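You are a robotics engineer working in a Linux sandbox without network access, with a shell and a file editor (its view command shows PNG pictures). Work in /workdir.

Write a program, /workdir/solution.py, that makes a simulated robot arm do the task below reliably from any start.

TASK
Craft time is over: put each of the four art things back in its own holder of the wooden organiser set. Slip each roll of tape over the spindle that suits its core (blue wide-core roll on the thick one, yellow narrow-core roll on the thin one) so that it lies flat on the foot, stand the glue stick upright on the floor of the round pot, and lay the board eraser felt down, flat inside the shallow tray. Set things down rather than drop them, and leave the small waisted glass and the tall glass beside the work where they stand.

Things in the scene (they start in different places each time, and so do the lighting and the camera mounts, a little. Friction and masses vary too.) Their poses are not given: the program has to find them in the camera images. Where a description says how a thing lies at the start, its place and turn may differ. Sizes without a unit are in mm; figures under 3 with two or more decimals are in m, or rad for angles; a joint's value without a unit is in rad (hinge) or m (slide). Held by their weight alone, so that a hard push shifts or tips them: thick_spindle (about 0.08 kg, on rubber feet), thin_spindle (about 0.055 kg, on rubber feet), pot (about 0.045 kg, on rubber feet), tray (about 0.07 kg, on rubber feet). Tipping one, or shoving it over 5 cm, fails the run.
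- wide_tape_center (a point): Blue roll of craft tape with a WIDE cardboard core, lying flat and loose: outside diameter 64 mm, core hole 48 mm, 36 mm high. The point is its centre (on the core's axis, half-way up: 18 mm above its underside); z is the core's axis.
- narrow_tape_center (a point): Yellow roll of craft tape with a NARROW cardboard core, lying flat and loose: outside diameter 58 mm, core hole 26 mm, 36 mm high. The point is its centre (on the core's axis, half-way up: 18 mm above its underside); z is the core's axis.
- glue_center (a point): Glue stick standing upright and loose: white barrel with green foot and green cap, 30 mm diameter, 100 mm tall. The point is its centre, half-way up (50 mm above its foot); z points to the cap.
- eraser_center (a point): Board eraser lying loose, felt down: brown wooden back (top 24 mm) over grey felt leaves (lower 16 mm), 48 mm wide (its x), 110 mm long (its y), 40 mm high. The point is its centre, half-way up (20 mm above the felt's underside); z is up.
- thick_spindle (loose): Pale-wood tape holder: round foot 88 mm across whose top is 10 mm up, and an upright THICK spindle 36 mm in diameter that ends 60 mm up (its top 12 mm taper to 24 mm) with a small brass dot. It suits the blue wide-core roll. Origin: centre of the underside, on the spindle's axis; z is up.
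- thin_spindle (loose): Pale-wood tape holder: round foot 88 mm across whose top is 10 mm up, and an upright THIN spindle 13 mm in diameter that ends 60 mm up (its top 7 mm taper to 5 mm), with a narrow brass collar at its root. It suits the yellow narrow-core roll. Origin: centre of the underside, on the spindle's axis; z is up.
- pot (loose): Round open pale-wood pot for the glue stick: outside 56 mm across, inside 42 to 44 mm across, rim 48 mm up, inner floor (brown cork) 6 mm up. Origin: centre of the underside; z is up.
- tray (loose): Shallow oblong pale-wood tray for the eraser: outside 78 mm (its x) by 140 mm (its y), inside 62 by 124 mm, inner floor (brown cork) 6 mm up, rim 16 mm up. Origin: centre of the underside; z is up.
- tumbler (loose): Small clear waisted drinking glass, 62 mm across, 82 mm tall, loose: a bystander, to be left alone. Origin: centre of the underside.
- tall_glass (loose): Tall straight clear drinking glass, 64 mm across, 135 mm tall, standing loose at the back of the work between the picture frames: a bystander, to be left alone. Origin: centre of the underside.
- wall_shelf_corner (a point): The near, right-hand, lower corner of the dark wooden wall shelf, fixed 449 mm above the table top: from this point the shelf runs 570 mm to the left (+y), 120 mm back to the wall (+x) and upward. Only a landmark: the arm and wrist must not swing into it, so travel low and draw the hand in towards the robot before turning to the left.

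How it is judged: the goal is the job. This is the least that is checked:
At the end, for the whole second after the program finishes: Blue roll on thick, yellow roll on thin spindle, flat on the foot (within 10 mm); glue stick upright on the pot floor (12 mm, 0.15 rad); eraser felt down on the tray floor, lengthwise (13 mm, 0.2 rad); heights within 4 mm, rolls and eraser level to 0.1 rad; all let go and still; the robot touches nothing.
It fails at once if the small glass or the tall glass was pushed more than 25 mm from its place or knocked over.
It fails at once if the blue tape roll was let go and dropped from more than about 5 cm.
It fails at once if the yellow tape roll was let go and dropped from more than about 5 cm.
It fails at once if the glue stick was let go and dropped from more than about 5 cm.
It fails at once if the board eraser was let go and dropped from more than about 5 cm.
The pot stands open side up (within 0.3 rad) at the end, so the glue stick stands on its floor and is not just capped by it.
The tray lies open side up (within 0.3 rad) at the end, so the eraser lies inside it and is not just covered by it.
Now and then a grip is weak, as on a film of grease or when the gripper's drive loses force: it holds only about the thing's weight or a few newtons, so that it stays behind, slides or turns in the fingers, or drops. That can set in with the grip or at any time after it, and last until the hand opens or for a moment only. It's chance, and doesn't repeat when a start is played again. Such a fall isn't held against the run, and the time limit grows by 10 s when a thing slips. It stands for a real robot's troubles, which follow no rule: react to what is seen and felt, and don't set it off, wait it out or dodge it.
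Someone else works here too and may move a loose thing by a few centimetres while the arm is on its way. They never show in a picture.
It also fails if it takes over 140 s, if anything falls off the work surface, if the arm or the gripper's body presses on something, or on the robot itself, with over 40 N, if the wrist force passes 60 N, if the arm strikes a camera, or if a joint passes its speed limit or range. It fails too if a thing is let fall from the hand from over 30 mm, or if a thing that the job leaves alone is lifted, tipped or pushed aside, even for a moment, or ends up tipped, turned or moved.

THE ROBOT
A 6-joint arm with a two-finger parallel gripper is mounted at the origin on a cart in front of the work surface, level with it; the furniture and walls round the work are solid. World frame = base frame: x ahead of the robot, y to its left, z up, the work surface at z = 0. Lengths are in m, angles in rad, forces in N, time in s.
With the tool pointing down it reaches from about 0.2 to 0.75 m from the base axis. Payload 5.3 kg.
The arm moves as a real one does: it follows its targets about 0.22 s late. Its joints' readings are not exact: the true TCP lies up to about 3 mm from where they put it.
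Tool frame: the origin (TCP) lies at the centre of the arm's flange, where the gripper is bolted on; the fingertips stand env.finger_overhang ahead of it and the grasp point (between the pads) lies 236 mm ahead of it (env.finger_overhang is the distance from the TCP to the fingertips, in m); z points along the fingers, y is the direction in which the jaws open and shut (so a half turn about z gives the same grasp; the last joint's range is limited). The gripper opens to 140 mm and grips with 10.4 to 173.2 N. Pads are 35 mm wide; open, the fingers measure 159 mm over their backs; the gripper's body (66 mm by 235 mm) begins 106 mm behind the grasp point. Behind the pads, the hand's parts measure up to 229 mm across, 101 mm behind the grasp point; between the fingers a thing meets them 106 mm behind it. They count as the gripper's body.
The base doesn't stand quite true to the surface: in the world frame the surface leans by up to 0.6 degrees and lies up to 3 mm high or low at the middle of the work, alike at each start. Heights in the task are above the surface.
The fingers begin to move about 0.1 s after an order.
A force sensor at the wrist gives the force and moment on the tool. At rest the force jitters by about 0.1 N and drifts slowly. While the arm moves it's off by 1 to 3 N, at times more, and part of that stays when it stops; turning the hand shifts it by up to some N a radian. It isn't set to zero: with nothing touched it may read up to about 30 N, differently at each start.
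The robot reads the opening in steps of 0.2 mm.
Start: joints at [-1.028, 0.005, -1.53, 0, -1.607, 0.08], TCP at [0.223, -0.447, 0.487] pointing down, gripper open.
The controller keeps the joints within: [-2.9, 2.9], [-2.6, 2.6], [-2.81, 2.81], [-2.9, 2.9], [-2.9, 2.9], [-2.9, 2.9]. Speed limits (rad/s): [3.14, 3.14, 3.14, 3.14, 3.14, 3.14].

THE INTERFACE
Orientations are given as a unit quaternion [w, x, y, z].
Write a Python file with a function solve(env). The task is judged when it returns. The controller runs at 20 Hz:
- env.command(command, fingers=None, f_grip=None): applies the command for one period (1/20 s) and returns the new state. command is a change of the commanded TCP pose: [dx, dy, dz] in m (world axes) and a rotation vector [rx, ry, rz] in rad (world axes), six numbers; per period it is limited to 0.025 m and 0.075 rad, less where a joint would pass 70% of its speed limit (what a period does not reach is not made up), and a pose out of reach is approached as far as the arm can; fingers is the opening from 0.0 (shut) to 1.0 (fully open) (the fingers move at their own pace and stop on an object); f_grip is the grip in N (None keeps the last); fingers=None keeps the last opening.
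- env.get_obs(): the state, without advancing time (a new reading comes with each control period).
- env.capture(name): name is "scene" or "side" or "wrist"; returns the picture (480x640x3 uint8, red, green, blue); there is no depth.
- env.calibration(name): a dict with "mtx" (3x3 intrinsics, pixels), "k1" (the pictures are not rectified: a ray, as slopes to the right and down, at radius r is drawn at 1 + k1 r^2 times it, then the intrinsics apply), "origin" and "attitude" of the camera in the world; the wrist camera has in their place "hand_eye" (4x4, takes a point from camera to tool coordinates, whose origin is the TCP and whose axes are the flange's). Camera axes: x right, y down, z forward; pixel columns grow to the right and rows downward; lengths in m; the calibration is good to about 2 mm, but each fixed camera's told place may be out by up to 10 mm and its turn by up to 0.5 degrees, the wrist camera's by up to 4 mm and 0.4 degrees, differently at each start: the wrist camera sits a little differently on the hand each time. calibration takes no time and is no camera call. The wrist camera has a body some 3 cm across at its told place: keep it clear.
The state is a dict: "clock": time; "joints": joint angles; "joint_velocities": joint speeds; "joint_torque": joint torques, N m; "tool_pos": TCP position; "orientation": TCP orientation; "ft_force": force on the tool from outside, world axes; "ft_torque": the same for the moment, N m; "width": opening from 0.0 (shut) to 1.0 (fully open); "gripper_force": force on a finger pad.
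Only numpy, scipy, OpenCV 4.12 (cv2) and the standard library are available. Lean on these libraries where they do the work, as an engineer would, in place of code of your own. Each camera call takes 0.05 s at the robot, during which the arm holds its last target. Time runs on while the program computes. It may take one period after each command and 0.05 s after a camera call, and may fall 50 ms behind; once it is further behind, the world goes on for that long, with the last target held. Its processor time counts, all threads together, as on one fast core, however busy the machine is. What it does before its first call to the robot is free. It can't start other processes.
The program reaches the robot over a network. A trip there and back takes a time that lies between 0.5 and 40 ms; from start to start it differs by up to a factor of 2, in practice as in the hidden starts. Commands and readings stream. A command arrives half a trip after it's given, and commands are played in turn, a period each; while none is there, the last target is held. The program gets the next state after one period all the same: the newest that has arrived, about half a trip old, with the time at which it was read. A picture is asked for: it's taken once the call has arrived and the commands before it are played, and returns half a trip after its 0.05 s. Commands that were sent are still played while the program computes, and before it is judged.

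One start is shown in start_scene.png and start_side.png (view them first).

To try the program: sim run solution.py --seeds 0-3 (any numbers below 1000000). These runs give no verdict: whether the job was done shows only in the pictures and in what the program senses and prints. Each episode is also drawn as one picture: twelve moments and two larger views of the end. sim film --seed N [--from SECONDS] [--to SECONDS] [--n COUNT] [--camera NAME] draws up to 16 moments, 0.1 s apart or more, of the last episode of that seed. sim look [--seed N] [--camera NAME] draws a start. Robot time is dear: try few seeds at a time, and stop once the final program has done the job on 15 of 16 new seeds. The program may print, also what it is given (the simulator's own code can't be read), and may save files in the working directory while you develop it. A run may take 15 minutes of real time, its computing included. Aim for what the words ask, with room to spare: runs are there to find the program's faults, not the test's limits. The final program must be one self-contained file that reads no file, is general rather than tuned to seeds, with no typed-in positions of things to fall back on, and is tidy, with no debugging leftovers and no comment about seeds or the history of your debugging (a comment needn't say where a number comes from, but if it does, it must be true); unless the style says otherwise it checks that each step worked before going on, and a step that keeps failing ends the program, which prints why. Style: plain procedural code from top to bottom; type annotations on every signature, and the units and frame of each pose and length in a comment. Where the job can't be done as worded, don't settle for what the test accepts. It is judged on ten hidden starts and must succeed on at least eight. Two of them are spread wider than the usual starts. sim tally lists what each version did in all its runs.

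View /workdir/start_scene.png

View /workdir/start_side.png

```bash
cd /workdir; ls -la; sim --help; sim run --help; sim look --help; sim film --help; nproc; python3 -c "import cv2,scipy,numpy;print(cv2.__version__,scipy.__version__,numpy.__version__)"
```

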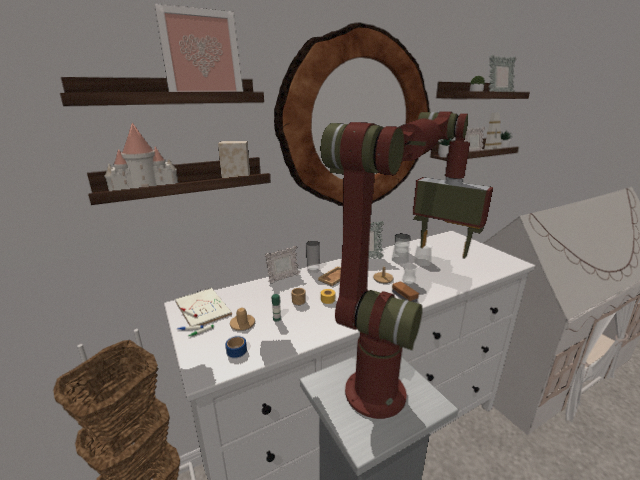

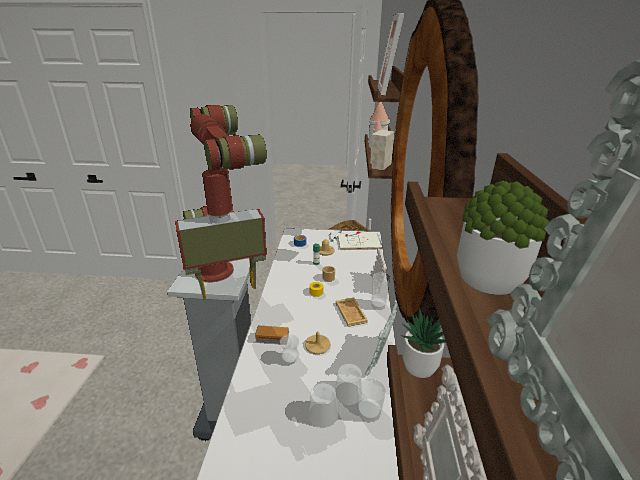

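```text
total 980
drwxr-xr-x  3 agent agent   4096 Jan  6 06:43 .
drwxr-xr-x 23 root  root    4096 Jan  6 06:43 ..
drwxr-xr-x  2 agent agent   4096 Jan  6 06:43 pics
-rw-r--r--  1 agent agent 472862 Jan  1  1970 start_scene.png
-rw-r--r--  1 agent agent 514249 Jan  1  1970 start_side.png
usage: sim [-h] {run,look,film,tally} ...

positional arguments:
  {run,look,film,tally}

options:
  -h, --help            show this help message and exit
usage: sim run [-h] [--seeds SEEDS] [--film] program

positional arguments:
  program

options:
  -h, --help     show this help message and exit
  --seeds SEEDS
  --film
usage: sim look [-h] [--seed SEED] [--camera CAMERA]

options:
  -h, --help       show this help message and exit
  --seed SEED
  --camera CAMERA
usage: sim film [-h] [--seed SEED] [--from START] [--to STOP] [--n N]
                [--camera CAMERA]

options:
  -h, --help       show this help message and exit
  --seed SEED
  --from START
  --to STOP
  --n N
  --camera CAMERA
4
4.12.0 1.16.1 2.3.5
```

```bash
cd /workdir; for s in 0 1 2 3; do sim look --seed $s; done; sim look --seed 0 --camera wrist; ls -la pics; sim tally
```

```text
picture: /workdir/pics/look_1.png
picture: /workdir/pics/look_2.png
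picture: /workdir/pics/look_3.png
picture: /workdir/pics/look_4.png
picture: /workdir/pics/look_5.png
total 2136
drwxr-xr-x 2 agent agent   4096 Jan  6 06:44 .
drwxr-xr-x 3 agent agent   4096 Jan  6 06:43 ..
-rw-r--r-- 1 agent agent 463693 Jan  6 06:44 look_1.png
-rw-r--r-- 1 agent agent 468048 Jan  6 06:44 look_2.png
-rw-r--r-- 1 agent agent 477153 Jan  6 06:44 look_3.png
-rw-r--r-- 1 agent agent 476097 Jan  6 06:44 look_4.png
-rw-r--r-- 1 agent agent 279634 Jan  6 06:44 look_5.png
no runs yet
```

```bash
cd /workdir; python3 -c "
import cv2,numpy as np
ims=[cv2.resize(cv2.imread(f'pics/look_{i}.png')[200:400,150:480],None,fx=2.5,fy=2.5,interpolation=cv2.INTER_CUBIC) for i in (1,2,3,4)]
cv2.imwrite('m.png',np.vstack([np.hstack(ims[:2]),np.hstack(ims[2:])]))"
```

View /workdir/m.png

View /workdir/pics/look_5.png

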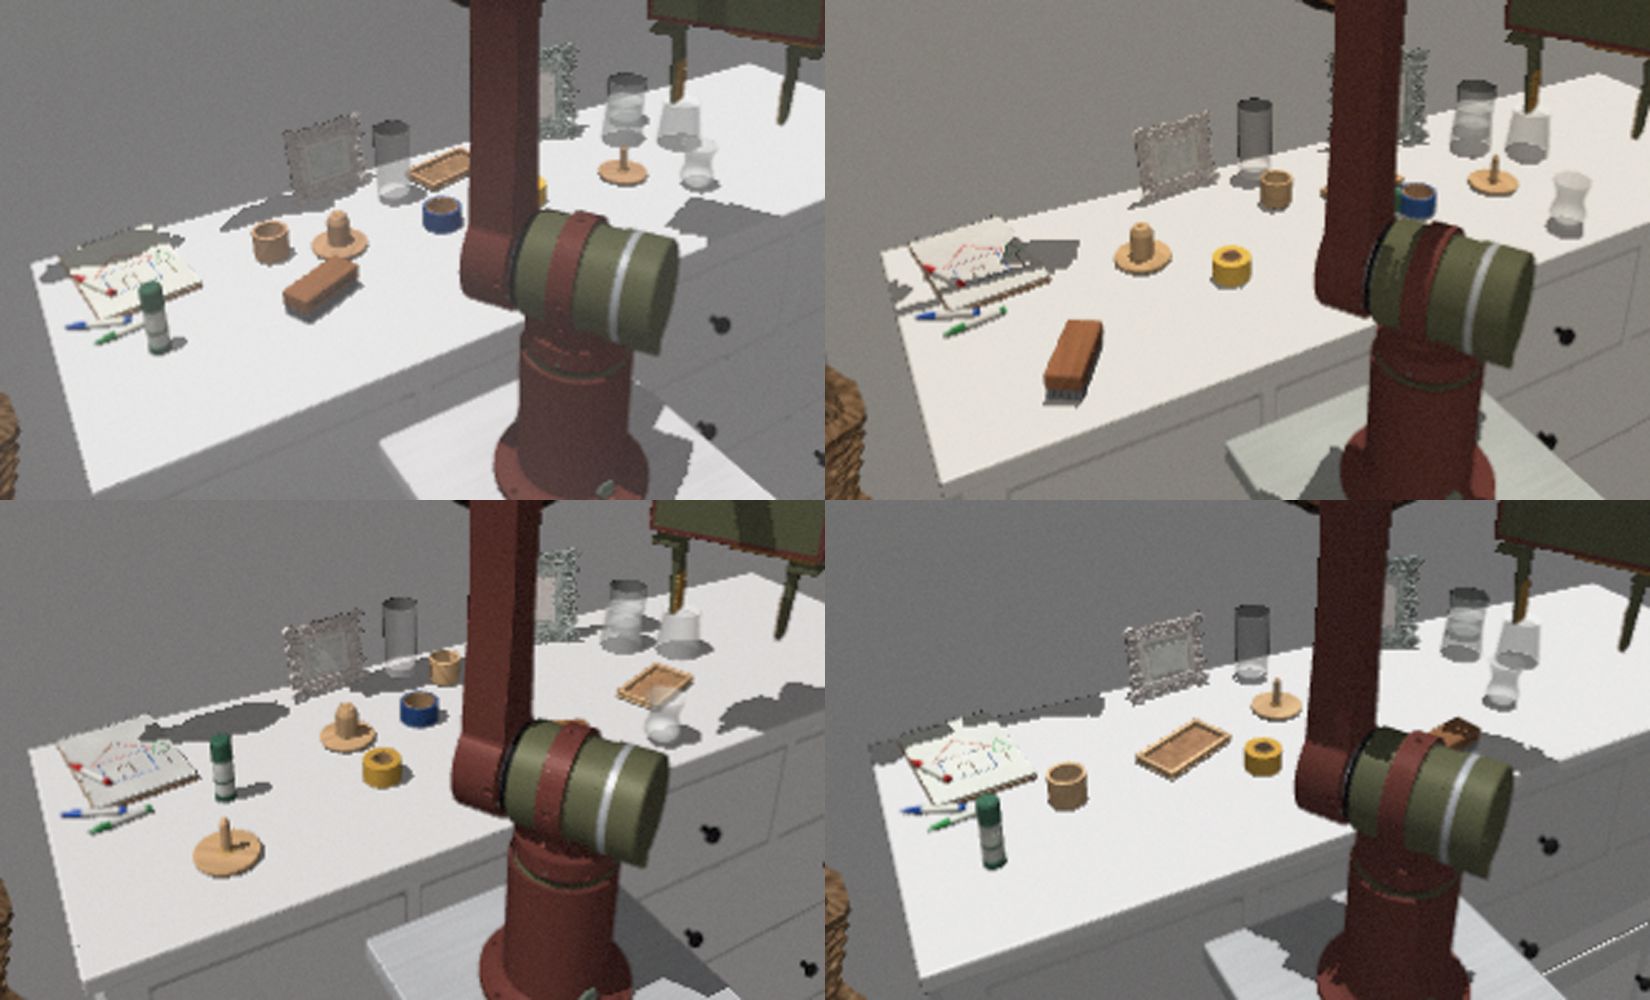

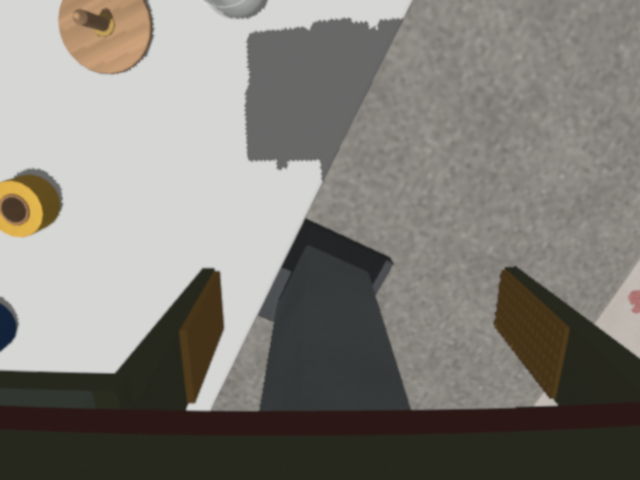

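```bash
cd /workdir; mkdir -p dev; cat > dev/p0.py <<'E'
import numpy as np, cv2, pickle
np.set_printoptions(precision=4,suppress=True)
def solve(env):
    print([a for a in dir(env) if not a.startswith('_')], env.finger_overhang)
    print(env.get_obs())
    for n in ("scene","side","wrist"):
        print(n, env.calibration(n))
E
sim run dev/p0.py --seeds 0-1
```

```text
seed 0: ran (1.3 s)
  peaks (forces smoothed over 0.04 s; joint_speed as a share of its limit): {'wrist_N': 0.04, 'joint_speed': 0.0}
  printed:
    ['MotionError', 'calibration', 'capture', 'command', 'finger_overhang', 'get_obs'] 0.248
    {'clock': 0.0, 'joints': array([-1.0278,  0.0056, -1.5302,  0.0002, -1.6067,  0.0802]), 'joint_velocities': array([ 0.0018, -0.001 , -0.0035, -0.0012, -0.003 , -0.0001]), 'joint_torque': array([ -0.0571, -32.7429,  28.3057,  -1.686 ,  -0.0719,   0.0079]), 'tool_pos': array([ 0.2233, -0.4474,  0.486 ]), 'orientation': array([-0.0003,  0.8504, -0.5261, -0.0004]), 'ft_force': array([ 2.3924,  4.4797, -7.4959]), 'ft_torque': array([ 0.1398, -0.0121,  0.0381]), 'gripper_force': 0.0, 'width': 1.0003563791874555}
    scene {'mtx': array([[348.5212,   0.    , 323.3119],
           [  0.    , 348.5212, 235.4021],
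           [  0.    ,   0.    ,   1.    ]]), 'k1': -0.017183626888070378, 'origin': array([-0.5602,  0.4671,  0.7444]), 'attitude': array([ 0.2866, -0.4064,  0.7251, -0.4763])}
    side {'mtx': array([[383.725 ,   0.    , 319.3705],
           [  0.    , 383.725 , 236.3874],
           [  0.    ,   0.    ,   1.    ]]), 'k1': -0.002572651452366754, 'origin': array([ 0.5603, -1.3722,  0.9362]), 'attitude': array([-0.5155,  0.8564,  0.0183, -0.0214])}
    wrist {'mtx': array([[444.4735,   0.    , 317.2746],
           [  0.    , 444.4735, 231.7532],
           [  0.    ,   0.    ,   1.    ]]), 'k1': -0.0691512910701949, 'hand_eye': array([[-0.0004, -0.9568, -0.2907,  0.0957],
           [ 1.    , -0.0003, -0.0006, -0.0205],
           [ 0.0005, -0.2907,  0.9568,  0.0401],
           [ 0.    ,  0.    ,  0.    ,  1.    ]])}
seed 1: ran (1.3 s)
  peaks (forces smoothed over 0.04 s; joint_speed as a share of its limit): {'wrist_N': 0.04, 'joint_speed': 0.0}
  printed:
    ['MotionError', 'calibration', 'capture', 'command', 'finger_overhang', 'get_obs'] 0.248
    {'clock': 0.0, 'joints': array([-1.0278,  0.0056, -1.5302,  0.0002, -1.6067,  0.0802]), 'joint_velocities': array([-0.0007,  0.0007, -0.003 ,  0.0001,  0.0041,  0.0031]), 'joint_torque': array([ -0.0528, -32.7689,  28.3155,  -1.683 ,  -0.05  ,   0.0185]), 'tool_pos': array([ 0.2233, -0.4474,  0.486 ]), 'orientation': array([-0.0003,  0.8504, -0.5261, -0.0004]), 'ft_force': array([ 0.6344, -4.3551, -1.9352]), 'ft_torque': array([0.0162, 0.0065, 0.0015]), 'gripper_force': 0.0, 'width': 1.0003563791874555}
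    scene {'mtx': array([[348.5212,   0.    , 323.3119],
           [  0.    , 348.5212, 235.4021],
           [  0.    ,   0.    ,   1.    ]]), 'k1': -0.017183626888070378, 'origin': array([-0.5423,  0.4866,  0.7433]), 'attitude': array([ 0.2875, -0.4228,  0.7148, -0.4772])}
    side {'mtx': array([[383.725 ,   0.    , 319.3705],
           [  0.    , 383.725 , 236.3874],
           [  0.    ,   0.    ,   1.    ]]), 'k1': -0.002572651452366754, 'origin': array([ 0.5778, -1.3676,  0.9599]), 'attitude': array([-0.5017,  0.8644,  0.0285, -0.0203])}
    wrist {'mtx': array([[444.4735,   0.    , 317.2746],
           [  0.    , 444.4735, 231.7532],
           [  0.    ,   0.    ,   1.    ]]), 'k1': -0.0691512910701949, 'hand_eye': array([[-0.0004, -0.9568, -0.2907,  0.0957],
           [ 1.    , -0.0003, -0.0006, -0.0205],
           [ 0.0005, -0.2907,  0.9568,  0.0401],
           [ 0.    ,  0.    ,  0.    ,  1.    ]])}
2 run
```

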